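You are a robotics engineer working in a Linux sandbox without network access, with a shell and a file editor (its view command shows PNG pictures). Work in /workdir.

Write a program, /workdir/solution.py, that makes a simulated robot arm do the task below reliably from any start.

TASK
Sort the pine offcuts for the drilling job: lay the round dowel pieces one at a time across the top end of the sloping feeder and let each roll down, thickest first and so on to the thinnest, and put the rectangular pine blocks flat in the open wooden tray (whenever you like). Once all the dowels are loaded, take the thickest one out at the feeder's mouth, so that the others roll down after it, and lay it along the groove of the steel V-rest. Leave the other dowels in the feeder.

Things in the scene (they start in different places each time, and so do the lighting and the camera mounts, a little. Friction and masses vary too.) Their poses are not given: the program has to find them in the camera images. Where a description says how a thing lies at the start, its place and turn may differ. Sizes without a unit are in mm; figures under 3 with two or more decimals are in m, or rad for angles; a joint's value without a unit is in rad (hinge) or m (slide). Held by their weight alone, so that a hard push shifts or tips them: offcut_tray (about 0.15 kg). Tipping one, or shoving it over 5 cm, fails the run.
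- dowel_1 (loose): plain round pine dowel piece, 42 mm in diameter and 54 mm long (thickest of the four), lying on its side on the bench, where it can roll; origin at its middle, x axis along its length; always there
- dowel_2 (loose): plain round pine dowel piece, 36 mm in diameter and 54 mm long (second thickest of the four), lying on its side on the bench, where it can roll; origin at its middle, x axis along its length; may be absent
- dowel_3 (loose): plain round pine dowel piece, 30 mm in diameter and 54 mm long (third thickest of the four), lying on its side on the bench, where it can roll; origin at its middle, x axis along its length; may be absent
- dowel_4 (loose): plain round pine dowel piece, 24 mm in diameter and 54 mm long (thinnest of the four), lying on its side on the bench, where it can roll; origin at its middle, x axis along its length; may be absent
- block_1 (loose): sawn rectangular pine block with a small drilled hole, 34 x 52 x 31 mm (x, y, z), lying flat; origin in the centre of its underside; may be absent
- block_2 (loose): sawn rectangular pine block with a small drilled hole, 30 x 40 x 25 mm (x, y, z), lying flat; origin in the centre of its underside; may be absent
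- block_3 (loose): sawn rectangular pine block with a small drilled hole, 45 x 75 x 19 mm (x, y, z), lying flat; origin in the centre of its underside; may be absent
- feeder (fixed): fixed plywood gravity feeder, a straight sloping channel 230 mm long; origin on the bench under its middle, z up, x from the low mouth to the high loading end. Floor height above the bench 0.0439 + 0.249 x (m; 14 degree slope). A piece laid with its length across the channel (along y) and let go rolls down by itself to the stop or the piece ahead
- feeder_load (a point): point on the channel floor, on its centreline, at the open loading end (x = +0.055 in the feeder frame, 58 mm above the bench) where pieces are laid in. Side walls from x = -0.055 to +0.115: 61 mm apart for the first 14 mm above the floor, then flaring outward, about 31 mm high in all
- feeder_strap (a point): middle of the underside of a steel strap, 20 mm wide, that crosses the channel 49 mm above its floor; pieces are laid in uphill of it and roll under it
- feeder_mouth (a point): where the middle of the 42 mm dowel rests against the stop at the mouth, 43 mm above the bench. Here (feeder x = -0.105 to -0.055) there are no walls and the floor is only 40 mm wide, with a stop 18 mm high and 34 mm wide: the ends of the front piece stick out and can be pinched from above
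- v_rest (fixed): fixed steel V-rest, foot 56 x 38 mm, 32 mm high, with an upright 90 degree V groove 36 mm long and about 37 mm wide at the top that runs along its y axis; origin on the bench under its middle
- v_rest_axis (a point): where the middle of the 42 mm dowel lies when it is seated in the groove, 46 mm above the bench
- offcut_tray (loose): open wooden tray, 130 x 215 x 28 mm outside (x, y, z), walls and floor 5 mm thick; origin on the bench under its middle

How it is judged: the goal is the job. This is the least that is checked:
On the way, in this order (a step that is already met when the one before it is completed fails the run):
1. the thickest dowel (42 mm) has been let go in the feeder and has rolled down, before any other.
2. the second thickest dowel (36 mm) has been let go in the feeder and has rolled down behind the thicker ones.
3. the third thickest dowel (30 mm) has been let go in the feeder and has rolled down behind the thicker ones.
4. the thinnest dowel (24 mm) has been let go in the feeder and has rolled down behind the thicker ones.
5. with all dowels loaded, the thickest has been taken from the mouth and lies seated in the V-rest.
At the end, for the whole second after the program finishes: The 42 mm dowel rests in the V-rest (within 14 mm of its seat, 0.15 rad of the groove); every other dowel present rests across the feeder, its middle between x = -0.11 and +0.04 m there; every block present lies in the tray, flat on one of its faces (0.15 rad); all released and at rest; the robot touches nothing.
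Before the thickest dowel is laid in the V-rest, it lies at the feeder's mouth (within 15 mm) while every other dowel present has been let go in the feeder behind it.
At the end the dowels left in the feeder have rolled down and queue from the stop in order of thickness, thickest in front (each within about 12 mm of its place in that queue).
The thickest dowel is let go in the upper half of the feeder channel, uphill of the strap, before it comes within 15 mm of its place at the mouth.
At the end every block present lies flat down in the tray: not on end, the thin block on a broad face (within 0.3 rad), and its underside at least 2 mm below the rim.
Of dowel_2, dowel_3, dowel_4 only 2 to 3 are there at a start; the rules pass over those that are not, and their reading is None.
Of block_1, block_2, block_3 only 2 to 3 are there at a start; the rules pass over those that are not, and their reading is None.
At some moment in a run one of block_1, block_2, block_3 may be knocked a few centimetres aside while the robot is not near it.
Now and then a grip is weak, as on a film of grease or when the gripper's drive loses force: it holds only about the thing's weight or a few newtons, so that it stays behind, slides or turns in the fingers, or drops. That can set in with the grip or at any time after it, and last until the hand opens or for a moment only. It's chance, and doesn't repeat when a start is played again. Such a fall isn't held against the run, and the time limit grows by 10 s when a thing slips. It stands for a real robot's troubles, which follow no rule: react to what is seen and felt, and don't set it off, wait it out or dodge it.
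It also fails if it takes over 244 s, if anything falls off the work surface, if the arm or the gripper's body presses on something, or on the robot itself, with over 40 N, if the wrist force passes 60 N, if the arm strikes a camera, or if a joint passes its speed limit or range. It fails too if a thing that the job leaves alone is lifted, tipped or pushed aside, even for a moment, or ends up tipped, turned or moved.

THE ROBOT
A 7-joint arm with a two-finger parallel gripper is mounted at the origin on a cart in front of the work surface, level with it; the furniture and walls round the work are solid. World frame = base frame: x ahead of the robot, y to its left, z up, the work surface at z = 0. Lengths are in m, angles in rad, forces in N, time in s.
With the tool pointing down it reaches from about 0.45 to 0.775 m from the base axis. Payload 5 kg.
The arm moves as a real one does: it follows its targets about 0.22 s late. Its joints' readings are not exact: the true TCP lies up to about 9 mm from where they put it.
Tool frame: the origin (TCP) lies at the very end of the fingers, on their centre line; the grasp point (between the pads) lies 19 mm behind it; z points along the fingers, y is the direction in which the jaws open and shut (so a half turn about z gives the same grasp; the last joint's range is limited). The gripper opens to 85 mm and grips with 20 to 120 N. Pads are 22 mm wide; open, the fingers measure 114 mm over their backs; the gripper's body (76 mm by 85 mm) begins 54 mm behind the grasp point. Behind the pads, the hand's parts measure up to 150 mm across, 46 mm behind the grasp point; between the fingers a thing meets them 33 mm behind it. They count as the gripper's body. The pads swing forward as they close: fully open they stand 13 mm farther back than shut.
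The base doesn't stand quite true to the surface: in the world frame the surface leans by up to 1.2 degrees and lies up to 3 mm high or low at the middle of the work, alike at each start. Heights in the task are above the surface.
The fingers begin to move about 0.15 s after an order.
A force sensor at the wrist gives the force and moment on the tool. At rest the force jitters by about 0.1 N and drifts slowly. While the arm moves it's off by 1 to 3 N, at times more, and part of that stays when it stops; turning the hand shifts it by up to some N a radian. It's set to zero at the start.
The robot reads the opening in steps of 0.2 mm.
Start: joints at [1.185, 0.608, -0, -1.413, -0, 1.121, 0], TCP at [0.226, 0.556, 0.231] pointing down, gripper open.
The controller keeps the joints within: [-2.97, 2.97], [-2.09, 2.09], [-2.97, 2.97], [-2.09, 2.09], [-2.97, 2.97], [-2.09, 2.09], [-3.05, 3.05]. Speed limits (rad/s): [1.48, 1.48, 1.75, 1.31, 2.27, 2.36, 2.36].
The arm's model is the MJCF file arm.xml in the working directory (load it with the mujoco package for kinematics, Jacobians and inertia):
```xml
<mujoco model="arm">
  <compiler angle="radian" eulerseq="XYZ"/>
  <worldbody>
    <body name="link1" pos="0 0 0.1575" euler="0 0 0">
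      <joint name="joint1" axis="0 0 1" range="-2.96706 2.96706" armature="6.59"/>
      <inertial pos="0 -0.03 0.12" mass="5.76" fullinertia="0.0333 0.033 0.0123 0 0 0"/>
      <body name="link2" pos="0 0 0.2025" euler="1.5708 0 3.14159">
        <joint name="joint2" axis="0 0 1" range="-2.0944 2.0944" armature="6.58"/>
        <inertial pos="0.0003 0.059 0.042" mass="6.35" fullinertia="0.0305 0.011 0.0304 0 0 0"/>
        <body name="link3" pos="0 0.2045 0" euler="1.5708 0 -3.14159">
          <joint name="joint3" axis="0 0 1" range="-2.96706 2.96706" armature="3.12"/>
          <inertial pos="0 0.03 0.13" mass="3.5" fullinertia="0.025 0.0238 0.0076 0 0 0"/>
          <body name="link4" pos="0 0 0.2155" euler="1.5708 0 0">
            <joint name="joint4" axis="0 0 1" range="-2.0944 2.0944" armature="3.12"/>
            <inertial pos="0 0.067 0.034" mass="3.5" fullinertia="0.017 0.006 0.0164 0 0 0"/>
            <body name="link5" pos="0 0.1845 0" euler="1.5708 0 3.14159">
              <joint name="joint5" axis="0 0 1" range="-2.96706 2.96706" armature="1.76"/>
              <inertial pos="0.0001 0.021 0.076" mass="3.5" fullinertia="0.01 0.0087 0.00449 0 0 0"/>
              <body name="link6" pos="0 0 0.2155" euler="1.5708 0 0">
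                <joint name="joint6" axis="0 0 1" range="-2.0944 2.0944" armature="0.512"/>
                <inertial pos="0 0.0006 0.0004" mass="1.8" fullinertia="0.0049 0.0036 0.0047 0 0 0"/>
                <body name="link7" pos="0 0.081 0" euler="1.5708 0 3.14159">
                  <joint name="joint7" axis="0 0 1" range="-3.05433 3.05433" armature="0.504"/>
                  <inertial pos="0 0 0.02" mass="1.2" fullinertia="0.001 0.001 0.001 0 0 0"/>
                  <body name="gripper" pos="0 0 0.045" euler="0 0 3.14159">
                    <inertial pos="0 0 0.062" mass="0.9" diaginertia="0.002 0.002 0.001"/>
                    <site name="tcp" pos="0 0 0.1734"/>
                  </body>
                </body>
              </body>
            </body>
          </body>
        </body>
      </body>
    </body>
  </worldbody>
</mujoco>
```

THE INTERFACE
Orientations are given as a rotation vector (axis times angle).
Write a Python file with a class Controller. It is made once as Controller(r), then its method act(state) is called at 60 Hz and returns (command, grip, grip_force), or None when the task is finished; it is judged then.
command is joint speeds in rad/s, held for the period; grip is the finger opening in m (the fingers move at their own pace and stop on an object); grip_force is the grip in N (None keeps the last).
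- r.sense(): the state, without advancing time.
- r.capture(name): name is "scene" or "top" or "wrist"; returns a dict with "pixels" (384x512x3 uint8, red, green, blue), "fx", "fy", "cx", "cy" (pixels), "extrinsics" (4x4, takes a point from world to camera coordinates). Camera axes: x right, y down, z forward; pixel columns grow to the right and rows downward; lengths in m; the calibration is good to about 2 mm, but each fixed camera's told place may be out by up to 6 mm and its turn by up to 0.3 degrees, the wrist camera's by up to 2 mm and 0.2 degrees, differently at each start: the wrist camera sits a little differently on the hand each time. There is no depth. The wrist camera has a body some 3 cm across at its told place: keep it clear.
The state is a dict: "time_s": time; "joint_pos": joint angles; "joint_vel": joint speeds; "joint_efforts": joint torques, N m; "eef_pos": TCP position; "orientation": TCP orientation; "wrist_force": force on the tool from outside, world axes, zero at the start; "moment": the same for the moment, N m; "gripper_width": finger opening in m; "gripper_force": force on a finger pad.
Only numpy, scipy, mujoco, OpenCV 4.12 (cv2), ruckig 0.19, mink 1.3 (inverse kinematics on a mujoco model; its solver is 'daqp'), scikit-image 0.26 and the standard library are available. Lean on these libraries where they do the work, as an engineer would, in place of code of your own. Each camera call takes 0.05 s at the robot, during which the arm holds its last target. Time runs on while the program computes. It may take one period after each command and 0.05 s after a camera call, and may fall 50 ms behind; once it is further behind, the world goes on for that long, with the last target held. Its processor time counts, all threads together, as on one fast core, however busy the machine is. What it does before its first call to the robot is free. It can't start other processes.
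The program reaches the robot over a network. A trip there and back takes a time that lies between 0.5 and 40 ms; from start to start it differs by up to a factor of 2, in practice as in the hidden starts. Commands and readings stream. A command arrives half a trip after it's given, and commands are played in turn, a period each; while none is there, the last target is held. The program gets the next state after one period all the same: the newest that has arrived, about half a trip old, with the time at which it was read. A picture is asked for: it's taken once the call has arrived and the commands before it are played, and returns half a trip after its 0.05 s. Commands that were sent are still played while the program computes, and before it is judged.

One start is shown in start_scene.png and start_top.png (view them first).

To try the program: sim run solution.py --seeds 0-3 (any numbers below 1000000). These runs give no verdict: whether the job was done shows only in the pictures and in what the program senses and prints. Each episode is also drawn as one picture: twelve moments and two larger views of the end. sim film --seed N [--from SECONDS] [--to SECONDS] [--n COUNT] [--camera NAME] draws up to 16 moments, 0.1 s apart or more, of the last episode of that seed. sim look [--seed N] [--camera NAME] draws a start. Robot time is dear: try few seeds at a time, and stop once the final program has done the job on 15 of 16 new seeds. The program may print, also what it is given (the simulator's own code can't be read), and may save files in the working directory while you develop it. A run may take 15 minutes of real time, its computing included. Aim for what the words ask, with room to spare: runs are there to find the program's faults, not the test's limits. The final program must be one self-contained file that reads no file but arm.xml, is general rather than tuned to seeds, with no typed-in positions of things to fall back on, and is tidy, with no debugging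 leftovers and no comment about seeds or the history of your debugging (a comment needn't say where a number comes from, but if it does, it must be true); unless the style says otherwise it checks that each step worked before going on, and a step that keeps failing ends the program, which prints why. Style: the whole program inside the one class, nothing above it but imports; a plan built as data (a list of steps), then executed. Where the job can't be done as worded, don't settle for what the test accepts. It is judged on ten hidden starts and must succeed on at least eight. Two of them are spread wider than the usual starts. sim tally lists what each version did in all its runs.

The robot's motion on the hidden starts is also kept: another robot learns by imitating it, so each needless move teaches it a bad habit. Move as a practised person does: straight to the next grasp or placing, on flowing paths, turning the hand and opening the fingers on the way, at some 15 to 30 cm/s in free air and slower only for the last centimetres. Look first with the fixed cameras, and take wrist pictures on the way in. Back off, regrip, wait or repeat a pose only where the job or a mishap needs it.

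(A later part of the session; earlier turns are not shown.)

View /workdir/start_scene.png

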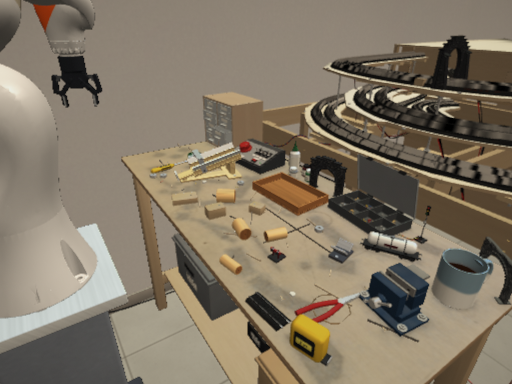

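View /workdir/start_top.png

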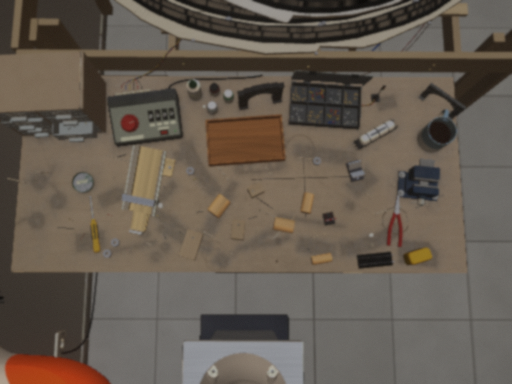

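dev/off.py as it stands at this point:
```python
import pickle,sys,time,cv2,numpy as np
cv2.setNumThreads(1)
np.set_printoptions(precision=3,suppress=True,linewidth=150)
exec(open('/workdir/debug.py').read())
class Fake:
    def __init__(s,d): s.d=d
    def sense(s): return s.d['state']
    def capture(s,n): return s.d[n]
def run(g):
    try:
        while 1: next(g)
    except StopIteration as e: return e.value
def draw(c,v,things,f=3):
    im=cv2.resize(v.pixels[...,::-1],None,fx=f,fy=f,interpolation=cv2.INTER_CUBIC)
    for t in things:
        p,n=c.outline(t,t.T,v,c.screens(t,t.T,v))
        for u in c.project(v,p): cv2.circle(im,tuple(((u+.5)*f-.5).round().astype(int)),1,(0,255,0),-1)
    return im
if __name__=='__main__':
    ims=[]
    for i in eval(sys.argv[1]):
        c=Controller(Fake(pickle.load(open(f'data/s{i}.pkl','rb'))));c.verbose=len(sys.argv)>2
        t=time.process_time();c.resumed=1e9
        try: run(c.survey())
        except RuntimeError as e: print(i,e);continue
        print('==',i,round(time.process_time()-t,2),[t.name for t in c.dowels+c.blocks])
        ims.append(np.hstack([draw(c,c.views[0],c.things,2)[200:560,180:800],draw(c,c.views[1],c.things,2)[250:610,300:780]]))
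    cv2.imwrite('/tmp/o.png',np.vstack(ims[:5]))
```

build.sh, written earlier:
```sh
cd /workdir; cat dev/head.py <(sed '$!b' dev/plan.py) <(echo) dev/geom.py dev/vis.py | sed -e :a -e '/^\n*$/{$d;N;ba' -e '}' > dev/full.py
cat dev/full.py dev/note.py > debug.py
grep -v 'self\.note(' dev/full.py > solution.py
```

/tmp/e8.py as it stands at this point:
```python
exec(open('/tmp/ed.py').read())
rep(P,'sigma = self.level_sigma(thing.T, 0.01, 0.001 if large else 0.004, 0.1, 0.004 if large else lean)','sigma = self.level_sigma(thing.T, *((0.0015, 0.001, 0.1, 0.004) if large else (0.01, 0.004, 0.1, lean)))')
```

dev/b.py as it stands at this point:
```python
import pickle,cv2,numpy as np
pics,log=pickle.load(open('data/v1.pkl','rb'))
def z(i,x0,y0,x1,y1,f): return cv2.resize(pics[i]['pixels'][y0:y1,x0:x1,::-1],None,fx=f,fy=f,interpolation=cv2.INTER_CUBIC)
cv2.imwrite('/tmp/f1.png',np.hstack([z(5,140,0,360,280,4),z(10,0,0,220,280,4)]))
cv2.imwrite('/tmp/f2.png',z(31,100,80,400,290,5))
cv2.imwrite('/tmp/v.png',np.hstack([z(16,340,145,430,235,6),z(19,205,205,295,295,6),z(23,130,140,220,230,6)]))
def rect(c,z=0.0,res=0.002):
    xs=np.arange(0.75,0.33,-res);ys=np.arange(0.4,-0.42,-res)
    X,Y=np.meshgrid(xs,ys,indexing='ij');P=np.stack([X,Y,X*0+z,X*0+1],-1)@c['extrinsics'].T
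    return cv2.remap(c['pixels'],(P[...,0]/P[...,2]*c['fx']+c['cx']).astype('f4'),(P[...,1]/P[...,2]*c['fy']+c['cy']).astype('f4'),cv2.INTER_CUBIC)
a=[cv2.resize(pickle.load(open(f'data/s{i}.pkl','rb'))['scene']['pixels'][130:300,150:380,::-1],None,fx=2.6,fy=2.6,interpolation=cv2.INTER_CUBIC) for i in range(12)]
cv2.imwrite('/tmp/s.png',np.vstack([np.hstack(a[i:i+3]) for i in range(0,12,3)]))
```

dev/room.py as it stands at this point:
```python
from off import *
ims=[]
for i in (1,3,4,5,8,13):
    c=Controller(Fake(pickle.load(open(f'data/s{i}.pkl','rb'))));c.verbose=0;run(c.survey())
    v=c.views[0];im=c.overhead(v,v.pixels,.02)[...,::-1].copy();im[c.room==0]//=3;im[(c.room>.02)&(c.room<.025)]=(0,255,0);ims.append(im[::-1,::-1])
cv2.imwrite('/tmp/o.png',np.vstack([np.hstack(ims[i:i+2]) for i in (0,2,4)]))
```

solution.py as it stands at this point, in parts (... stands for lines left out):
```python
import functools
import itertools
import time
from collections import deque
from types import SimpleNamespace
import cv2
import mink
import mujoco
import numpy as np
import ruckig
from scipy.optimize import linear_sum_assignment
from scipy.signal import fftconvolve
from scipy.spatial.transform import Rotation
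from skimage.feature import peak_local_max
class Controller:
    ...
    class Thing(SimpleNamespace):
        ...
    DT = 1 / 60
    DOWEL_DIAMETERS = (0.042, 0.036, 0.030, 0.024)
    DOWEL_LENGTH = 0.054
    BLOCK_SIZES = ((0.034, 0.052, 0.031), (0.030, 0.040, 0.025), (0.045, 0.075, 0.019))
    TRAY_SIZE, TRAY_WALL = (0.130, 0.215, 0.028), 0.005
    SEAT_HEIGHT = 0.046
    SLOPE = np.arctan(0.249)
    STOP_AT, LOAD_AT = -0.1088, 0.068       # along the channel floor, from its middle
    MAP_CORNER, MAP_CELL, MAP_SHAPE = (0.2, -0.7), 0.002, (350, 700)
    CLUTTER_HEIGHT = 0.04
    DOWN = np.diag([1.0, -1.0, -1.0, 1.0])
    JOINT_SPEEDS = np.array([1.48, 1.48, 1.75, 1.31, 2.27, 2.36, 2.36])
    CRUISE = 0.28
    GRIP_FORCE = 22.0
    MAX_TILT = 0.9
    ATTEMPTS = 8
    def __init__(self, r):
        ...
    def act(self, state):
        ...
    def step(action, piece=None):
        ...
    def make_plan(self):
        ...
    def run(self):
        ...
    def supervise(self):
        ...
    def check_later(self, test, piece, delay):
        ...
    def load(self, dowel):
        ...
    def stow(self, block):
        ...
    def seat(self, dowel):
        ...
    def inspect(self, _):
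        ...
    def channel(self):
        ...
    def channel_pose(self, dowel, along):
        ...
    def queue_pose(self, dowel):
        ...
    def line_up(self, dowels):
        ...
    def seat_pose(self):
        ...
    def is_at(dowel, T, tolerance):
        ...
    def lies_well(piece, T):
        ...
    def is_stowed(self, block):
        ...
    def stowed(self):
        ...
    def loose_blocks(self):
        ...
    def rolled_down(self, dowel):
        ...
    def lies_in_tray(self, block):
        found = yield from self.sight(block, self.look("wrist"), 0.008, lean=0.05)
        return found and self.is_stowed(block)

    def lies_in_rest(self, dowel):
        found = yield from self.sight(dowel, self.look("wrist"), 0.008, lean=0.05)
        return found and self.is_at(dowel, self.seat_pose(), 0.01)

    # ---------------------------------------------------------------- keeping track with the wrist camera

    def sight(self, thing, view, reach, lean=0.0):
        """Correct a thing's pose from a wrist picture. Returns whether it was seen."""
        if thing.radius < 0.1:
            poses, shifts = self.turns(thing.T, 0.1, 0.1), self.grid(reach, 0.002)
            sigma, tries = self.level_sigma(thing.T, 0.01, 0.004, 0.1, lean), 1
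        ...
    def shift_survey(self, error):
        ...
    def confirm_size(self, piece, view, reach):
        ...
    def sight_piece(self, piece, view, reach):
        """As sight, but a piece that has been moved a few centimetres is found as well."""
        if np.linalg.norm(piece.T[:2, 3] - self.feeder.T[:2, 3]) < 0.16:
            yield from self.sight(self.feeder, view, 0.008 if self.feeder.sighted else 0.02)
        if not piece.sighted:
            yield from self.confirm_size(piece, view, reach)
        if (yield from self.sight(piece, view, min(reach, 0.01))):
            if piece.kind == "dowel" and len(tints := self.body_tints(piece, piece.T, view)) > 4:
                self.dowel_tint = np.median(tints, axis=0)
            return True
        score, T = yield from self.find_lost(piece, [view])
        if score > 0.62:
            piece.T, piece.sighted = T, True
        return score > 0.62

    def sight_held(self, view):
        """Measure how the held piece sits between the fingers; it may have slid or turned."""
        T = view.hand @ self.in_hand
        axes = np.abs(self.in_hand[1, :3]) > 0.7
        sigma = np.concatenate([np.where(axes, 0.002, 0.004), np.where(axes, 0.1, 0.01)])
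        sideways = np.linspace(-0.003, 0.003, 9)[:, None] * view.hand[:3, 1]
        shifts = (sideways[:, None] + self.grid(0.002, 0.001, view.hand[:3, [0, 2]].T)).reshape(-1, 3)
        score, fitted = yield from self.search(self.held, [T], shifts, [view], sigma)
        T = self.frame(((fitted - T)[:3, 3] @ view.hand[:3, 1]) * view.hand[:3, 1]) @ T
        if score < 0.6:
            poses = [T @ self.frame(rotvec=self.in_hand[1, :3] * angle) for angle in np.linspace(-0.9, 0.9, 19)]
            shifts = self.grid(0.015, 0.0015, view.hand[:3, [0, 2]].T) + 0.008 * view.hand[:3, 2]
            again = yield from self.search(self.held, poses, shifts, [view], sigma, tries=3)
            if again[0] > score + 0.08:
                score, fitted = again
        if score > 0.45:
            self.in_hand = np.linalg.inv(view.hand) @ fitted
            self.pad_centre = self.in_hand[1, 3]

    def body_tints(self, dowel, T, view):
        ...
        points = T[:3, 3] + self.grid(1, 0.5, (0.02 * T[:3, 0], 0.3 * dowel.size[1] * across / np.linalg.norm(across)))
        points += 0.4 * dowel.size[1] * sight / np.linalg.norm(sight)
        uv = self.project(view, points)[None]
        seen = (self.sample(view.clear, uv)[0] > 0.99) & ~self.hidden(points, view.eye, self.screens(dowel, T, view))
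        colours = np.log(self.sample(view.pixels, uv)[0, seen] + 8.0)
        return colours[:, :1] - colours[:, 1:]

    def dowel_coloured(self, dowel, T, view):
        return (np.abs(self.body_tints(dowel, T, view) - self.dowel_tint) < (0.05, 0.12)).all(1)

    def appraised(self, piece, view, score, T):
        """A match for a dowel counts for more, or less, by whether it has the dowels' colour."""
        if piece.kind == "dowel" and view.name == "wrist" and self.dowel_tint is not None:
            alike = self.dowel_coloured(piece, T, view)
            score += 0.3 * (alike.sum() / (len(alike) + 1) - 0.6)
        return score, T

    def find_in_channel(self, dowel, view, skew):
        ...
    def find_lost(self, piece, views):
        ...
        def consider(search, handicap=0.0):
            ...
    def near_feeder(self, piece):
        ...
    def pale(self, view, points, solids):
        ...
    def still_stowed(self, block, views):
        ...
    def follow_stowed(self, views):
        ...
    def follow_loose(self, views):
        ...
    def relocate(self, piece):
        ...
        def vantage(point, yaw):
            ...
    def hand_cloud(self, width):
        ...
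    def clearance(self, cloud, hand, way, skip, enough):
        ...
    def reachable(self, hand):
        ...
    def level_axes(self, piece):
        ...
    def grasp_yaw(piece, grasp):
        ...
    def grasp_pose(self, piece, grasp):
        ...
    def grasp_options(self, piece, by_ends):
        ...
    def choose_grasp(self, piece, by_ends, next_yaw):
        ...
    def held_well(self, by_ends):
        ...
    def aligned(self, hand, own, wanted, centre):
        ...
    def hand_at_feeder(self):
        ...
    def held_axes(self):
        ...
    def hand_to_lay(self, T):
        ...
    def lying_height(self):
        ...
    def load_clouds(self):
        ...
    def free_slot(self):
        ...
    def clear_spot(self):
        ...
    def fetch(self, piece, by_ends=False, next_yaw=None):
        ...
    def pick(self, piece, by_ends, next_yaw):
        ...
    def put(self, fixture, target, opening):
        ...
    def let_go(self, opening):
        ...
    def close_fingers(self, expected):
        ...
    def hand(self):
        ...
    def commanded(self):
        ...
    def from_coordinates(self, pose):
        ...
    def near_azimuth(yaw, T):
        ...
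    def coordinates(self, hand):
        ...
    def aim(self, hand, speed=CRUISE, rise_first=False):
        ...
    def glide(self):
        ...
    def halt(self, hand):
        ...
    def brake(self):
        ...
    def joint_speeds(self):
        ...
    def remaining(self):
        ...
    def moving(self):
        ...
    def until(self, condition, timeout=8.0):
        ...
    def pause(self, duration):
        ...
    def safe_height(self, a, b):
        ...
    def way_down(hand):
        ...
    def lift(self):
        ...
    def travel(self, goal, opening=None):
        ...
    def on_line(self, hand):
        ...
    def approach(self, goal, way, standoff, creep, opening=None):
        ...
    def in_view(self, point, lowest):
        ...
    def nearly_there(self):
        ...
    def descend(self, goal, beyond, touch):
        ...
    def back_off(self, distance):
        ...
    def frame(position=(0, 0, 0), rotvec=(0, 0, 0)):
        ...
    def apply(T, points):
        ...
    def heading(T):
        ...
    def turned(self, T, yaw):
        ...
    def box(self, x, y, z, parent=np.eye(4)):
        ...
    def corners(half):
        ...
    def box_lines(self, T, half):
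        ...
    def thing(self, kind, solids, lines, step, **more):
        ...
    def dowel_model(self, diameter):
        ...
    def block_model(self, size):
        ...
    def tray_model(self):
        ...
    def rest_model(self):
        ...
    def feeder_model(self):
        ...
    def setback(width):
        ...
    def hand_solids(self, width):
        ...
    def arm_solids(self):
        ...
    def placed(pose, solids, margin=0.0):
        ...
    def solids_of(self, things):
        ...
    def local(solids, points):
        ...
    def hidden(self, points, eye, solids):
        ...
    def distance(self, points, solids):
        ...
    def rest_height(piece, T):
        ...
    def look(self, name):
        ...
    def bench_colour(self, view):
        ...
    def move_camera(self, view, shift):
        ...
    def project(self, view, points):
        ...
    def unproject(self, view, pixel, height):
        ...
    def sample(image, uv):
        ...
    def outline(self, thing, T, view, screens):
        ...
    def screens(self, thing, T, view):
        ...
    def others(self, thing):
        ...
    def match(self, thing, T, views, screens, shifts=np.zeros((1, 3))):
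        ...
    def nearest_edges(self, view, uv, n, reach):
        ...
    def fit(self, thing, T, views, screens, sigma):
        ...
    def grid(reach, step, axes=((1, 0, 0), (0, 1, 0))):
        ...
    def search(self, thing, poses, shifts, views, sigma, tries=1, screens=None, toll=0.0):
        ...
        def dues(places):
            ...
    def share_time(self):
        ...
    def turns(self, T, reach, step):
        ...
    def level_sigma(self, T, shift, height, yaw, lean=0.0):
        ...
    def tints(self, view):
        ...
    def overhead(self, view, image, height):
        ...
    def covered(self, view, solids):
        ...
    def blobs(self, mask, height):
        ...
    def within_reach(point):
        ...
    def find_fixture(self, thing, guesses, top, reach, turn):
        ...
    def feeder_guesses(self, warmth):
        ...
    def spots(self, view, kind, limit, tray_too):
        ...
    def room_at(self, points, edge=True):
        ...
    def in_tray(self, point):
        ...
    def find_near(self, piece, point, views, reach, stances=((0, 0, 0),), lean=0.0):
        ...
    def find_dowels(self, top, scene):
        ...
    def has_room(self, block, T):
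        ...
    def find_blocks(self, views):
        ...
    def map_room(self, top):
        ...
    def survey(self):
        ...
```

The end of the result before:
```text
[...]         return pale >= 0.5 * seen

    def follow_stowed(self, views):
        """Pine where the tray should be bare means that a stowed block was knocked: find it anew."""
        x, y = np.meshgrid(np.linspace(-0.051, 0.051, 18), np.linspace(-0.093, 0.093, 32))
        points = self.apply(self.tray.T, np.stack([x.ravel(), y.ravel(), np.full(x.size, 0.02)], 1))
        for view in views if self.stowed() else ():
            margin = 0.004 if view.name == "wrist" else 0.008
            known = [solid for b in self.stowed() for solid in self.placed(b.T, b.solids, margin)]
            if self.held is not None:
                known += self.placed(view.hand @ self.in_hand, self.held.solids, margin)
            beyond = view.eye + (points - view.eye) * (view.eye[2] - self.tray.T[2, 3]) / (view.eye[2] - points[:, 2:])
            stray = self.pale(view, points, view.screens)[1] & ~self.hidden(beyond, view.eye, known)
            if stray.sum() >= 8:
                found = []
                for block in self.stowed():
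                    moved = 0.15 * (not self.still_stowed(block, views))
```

```bash
cd /workdir && cat > /tmp/e13.py <<'E'
exec(open('/tmp/ed.py').read())
cut(P,'        if (yield from self.sight(piece, view, min(reach, 0.01))):','    def sight_held','''        if not (yield from self.sight(piece, view, min(reach, 0.01))):
            score, T = yield from self.find_lost(piece, [view])
            self.note("wide", score, T)
            if score < 0.62:
                return False
            piece.T, piece.sighted = T, True
        if piece.kind == "dowel" and len(tints := self.body_tints(piece, piece.T, view)) > 4:
            self.dowel_tint = np.median(tints, axis=0)
        return True

''')
rep(P,'''    def dowel_coloured(self, dowel, T, view):
''','''    def dowel_coloured(self, dowel, T, view):
        """For each visible point of that side, whether it has the colour last seen on a dowel."""
        if self.dowel_tint is None:
            return np.zeros(0, bool)
''')
rep(P,'''        if piece.kind == "dowel" and view.name == "wrist" and self.dowel_tint is not None:
            alike = self.dowel_coloured(piece, T, view)
''','''        if piece.kind == "dowel" and view.name == "wrist" and len(alike := self.dowel_coloured(piece, T, view)):
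''')
rep(P,"keeping track with the wrist camera","keeping track of the things")
E
python /tmp/e13.py; bash dev/build.sh; cat dev/grab.py; ls data | head -50 | tr '\n' ' '
```

```text
import numpy as np, pickle, time, os
class Controller:
    def __init__(s,r):
        s.r=r
        d={n:r.capture(n) for n in ['top','scene','wrist']}
        d['state']=r.sense()
        k=len(os.listdir('/workdir/data'))
        pickle.dump(d,open(f'/workdir/data/g{time.time():.3f}.pkl','wb'))
    def act(s,st): return None
r0a.pkl r1.pkl r10.pkl r11.pkl r12.pkl r13.pkl r14.pkl r15.pkl r16.pkl r17.pkl r2.pkl r3.pkl r4.pkl r5.pkl r6.pkl r7.pkl r8.pkl r9.pkl s0.pkl s1.pkl s10.pkl s11.pkl s12.pkl s13.pkl s14.pkl s15.pkl s2.pkl s3.pkl s4.pkl s5.pkl s6.pkl s7.pkl s8.pkl s9.pkl v1.pkl
```

```bash
cd /workdir && sim run dev/grab.py --seeds 200-219 > /tmp/g.txt 2>&1; i=16; for f in $(ls data/g*.pkl); do mv $f data/s$i.pkl; i=$((i+1)); done; export OMP_NUM_THREADS=1 OPENBLAS_NUM_THREADS=1; cat > dev/off2.py <<'E'
from off import *
ims=[]
for i in eval(sys.argv[1]):
    c=Controller(Fake(pickle.load(open(f'data/s{i}.pkl','rb'))));L=[];c.resumed=1e9
    def note(*a):
        if a[0]=='views': c.views=a[1:]
        elif a[0] in('tray','feeder','V-rest'): L.append(f'{a[0]}{[float(x) for x in a[1][-2:]]}')
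        elif a[0]=='widths': L.append(str([float(x) for x in a[1]]))
        elif a[0]=='block': L.append(f'{a[1][:2]}:{a[2]:.2f}')
    c.note=note
    try: run(c.survey())
    except RuntimeError as e: print(i,e,L);continue
    print(i,*L,[t.name[:2] for t in c.dowels])
    im=draw(c,c.views[0],c.things,2)[210:540,190:790].copy();cv2.putText(im,str(i)+' '+' '.join(t.name[:2] for t in c.dowels+c.blocks),(5,20),0,.6,(0,0,255),2);ims.append(im)
while len(ims)%3: ims.append(ims[0]*0)
cv2.imwrite('/tmp/o.png',np.vstack([np.hstack(ims[i:i+3]) for i in range(0,len(ims),3)]))
E
python dev/off2.py "range(16,36)"
```

View /tmp/o.png

```text
16 tray[0.48] feeder[0.59, 0.6] V-rest[0.51] [35.6, 30.1, 41.3, 23.6] 75:0.69 52:0.68 ['42', '36', '30', '24']
17 tray[0.45] feeder[0.57, 0.57] V-rest[0.59] [42.7, 24.2, 36.8, 30.1] 75:0.72 40:0.61 ['42', '36', '30', '24']
18 tray[0.45] feeder[0.55, 0.56] V-rest[0.54] [37.7, 41.4, 24.7, 28.8] 75:0.78 52:0.68 ['42', '36', '30', '24']
19 tray[0.42] feeder[0.56, 0.61] V-rest[0.53] [29.7, 33.8, 39.7] 75:0.61 52:0.60 ['42', '36', '30']
20 tray[0.43] feeder[0.6, 0.61] V-rest[0.57] [41.9, 29.9, 23.7, 35.8] 40:0.71 52:0.68 75:0.68 ['42', '36', '30', '24']
21 tray[0.41] feeder[0.59, 0.6] V-rest[0.2, 0.62] [33.4, 30.6, 22.6, 39.1] 52:0.62 40:0.59 ['42', '36', '30', '24']
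22 tray[0.45] feeder[0.62, 0.64] V-rest[0.58] [36.7, 25.1, 30.3, 41.2] 52:0.63 40:0.60 ['42', '36', '30', '24']
23 tray[0.47] feeder[0.62, 0.62] V-rest[0.57] [29.8, 23.2, 41.5] 75:0.65 40:0.62 ['42', '30', '24']
24 tray[0.47] feeder[0.63, 0.63] V-rest[0.53] [40.6, 35.4, 29.1] 52:0.63 40:0.50 ['42', '36', '30']
25 tray[0.48] feeder[0.58, 0.63] V-rest[0.42] [39.8, 26.7, 21.2] 75:0.71 52:0.67 ['42', '30', '24']
26 tray[0.44] feeder[0.57, 0.58] V-rest[0.6] [23.6, 29.6, 36.3, 42.0] 75:0.66 40:0.52 ['42', '36', '30', '24']
27 tray[0.49] feeder[0.56, 0.64] V-rest[0.22, 0.53] [28.8, 39.7, 22.3] 52:0.62 40:0.50 ['42', '30', '24']
28 tray[0.46] feeder[0.61, 0.62] V-rest[0.56] [27.9, 39.8, 22.5] 75:0.70 52:0.66 40:0.54 ['42', '30', '24']
29 tray[0.42] feeder[0.51, 0.6] V-rest[0.28, 0.58] [43.4, 37.0, 30.1] 75:0.66 52:0.63 ['42', '36', '30']
30 tray[0.45] feeder[0.62, 0.62] V-rest[0.3, 0.6] [29.4, 35.5, 40.4] 75:0.67 52:0.57 40:0.56 ['42', '36', '30']
31 tray[0.43] feeder[0.62, 0.62] V-rest[0.52] [35.0, 40.7, 28.1] 75:0.69 52:0.68 ['42', '36', '30']
32 tray[0.43] feeder[0.58, 0.59] V-rest[0.19, 0.56] [23.8, 42.0, 29.7] 52:0.64 40:0.61 ['42', '30', '24']
33 tray[0.5] feeder[0.55, 0.61] V-rest[0.52] [40.9, 34.3, 22.6, 28.0] 75:0.63 40:0.62 ['42', '36', '30', '24']
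34 tray[0.45] feeder[0.59, 0.61] V-rest[0.25, 0.63] [24.1, 42.9, 35.6] 75:0.69 40:0.56 ['42', '36', '24']
35 tray[0.45] feeder[0.55, 0.59] V-rest[0.3, 0.61] [41.6, 23.3, 35.2, 29.6] 75:0.62 52:0.59 40:0.58 ['42', '36', '30', '24']
```

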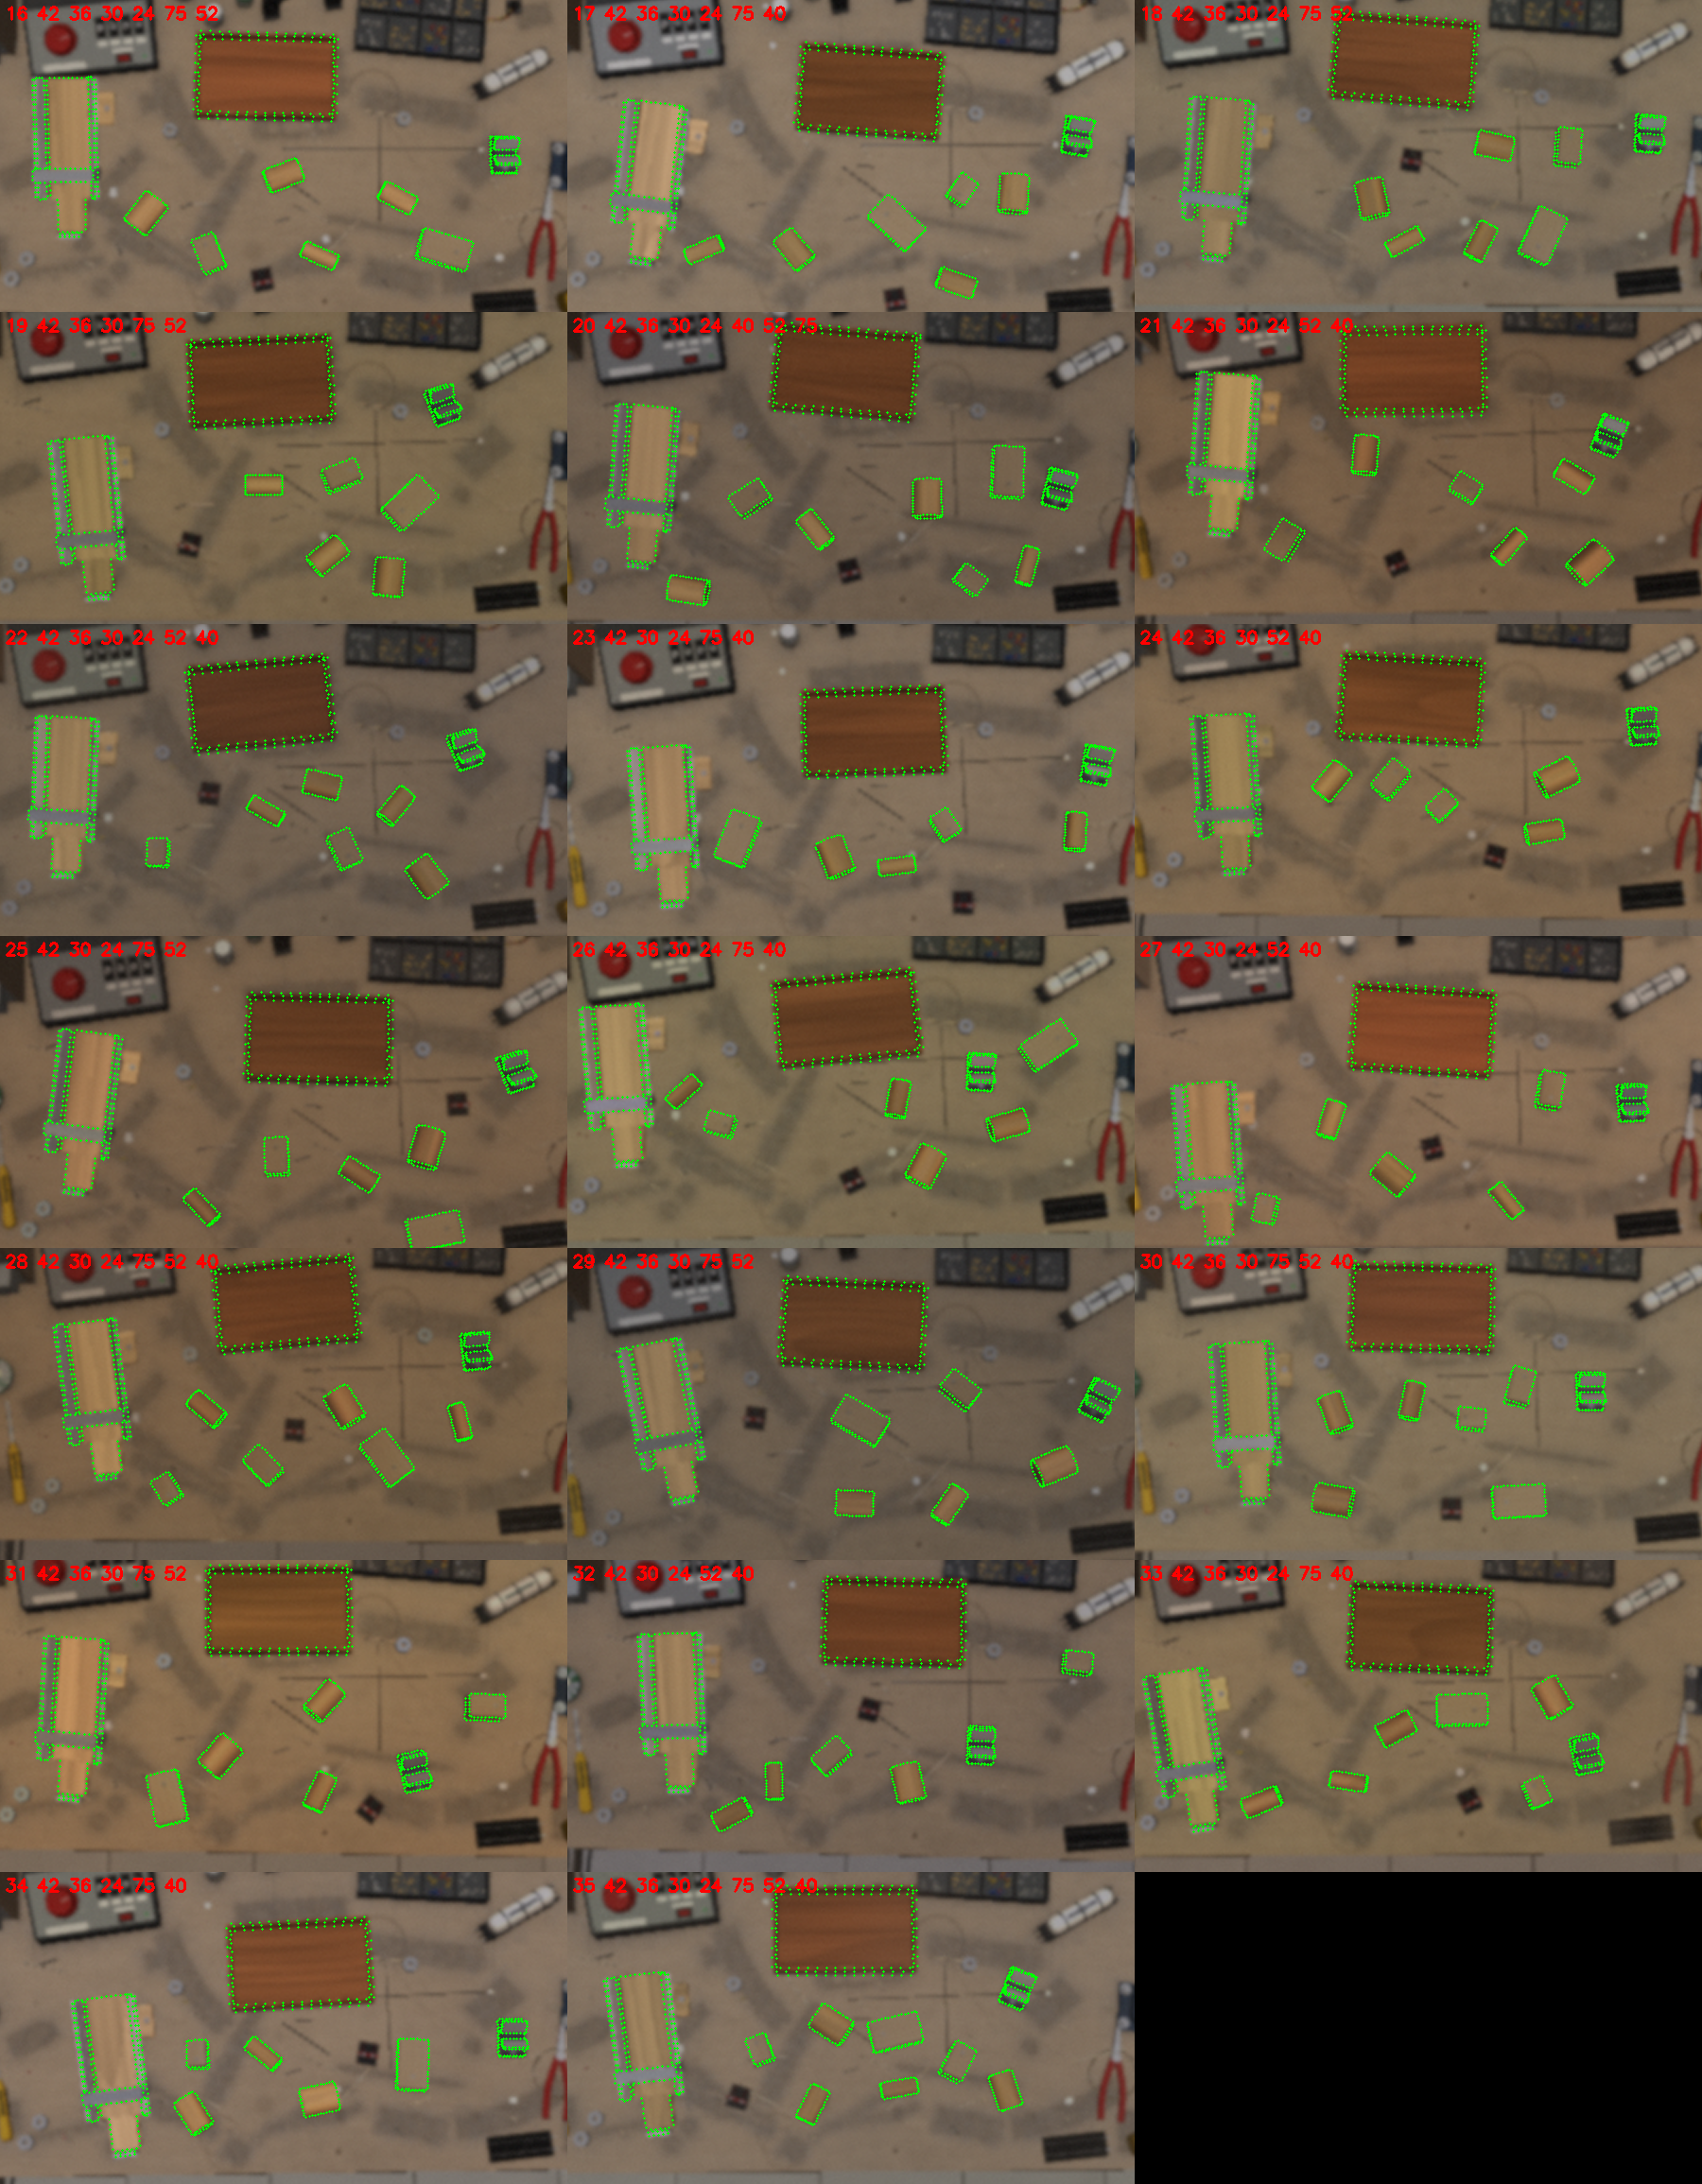

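```bash
cd /workdir && export OMP_NUM_THREADS=1 OPENBLAS_NUM_THREADS=1; cat > dev/off3.py <<'E'
from off import *
for i in eval(sys.argv[1]):
    c=Controller(Fake(pickle.load(open(f'data/s{i}.pkl','rb'))));L=[];c.resumed=1e9;N={}
    c.note=lambda *a:N.__setitem__(a[0],a[1:])
    run(c.survey());out=[]
    for s in c.make_plan()[:-1]:
        p=s.piece;kind=s.action.__name__
        try:
            t=time.process_time()
            g=run(c.choose_grasp(p,kind=='seat',c.heading(c.feeder.T)+np.pi/2 if kind=='load' else None));h=c.grasp_pose(p,g);c.halt(h);gap=N['grasp'][1]
            c.held=p;c.held_width=g.width;c.in_hand=np.linalg.inv(h)@p.T
            if gap<.005 or g.roll or g.pitch or not c.held_well(kind=='seat'): out.append(f'{p.name[:2]}{kind} gap{gap*1000:.1f} r{g.roll} p{g.pitch}'+('' if c.held_well(kind=='seat') else ' REGRASP'))
            if kind=='load':
                h=c.hand_at_feeder();c.line_up(c.queue+[p])
            elif kind=='stow':
                slot=run(c.free_slot());h=c.hand_to_lay(c.tray.T@slot);p.T=h@c.in_hand
                o=[b for b in c.stowed()];m=min(c.distance(c.apply(h,np.vstack(c.load_clouds())),c.solids_of([c.tray]+o)[1:]))
                if m<.0085: out.append(f'{p.name[:2]} margin {m*1000:.1f}')
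            else:
                h=c.hand_to_lay(c.seat_pose());gap=c.clearance(c.hand_cloud(.072),h,c.way_down(h),c.rest,0)
                if gap<.008: out.append(f'rest gap {gap*1000:.1f}')
            if not c.reachable(h) and c.held_well(kind=='seat'): out.append(f'{p.name} UNREACHABLE')
            c.halt(h);c.held=None
        except RuntimeError as e: out.append(str(e).upper());c.held=None
    print(i,out)
E
python dev/off3.py "range(18)" > /tmp/a.txt & python dev/off3.py "range(18,36)" > /tmp/b.txt; wait; cat /tmp/a.txt /tmp/b.txt
```

```text
0 []
1 ['24load gap16.8 r0 p-0.45 REGRASP']
2 []
3 []
4 ['42load gap9.4 r-0.12 p0']
5 []
6 []
7 []
8 ['24load gap9.9 r0 p-0.25 REGRASP']
9 []
10 []
11 []
12 []
13 []
14 []
15 []
16 []
17 ['24load gap3.0 r-0.12 p0']
18 ['24load gap46.5 r0.12 p0']
19 ['rest gap 2.0']
20 []
21 []
22 []
23 []
24 []
25 []
26 ['24load gap4.9 r-0.12 p0']
27 ['THERE IS NO ROOM TO GRASP THE 40 MM BLOCK']
28 []
29 ['36load gap35.2 r0.12 p0']
30 ['42load gap28.0 r0.12 p0']
31 []
32 []
33 []
34 ['40stow gap5.0 r0 p0']
35 []
```

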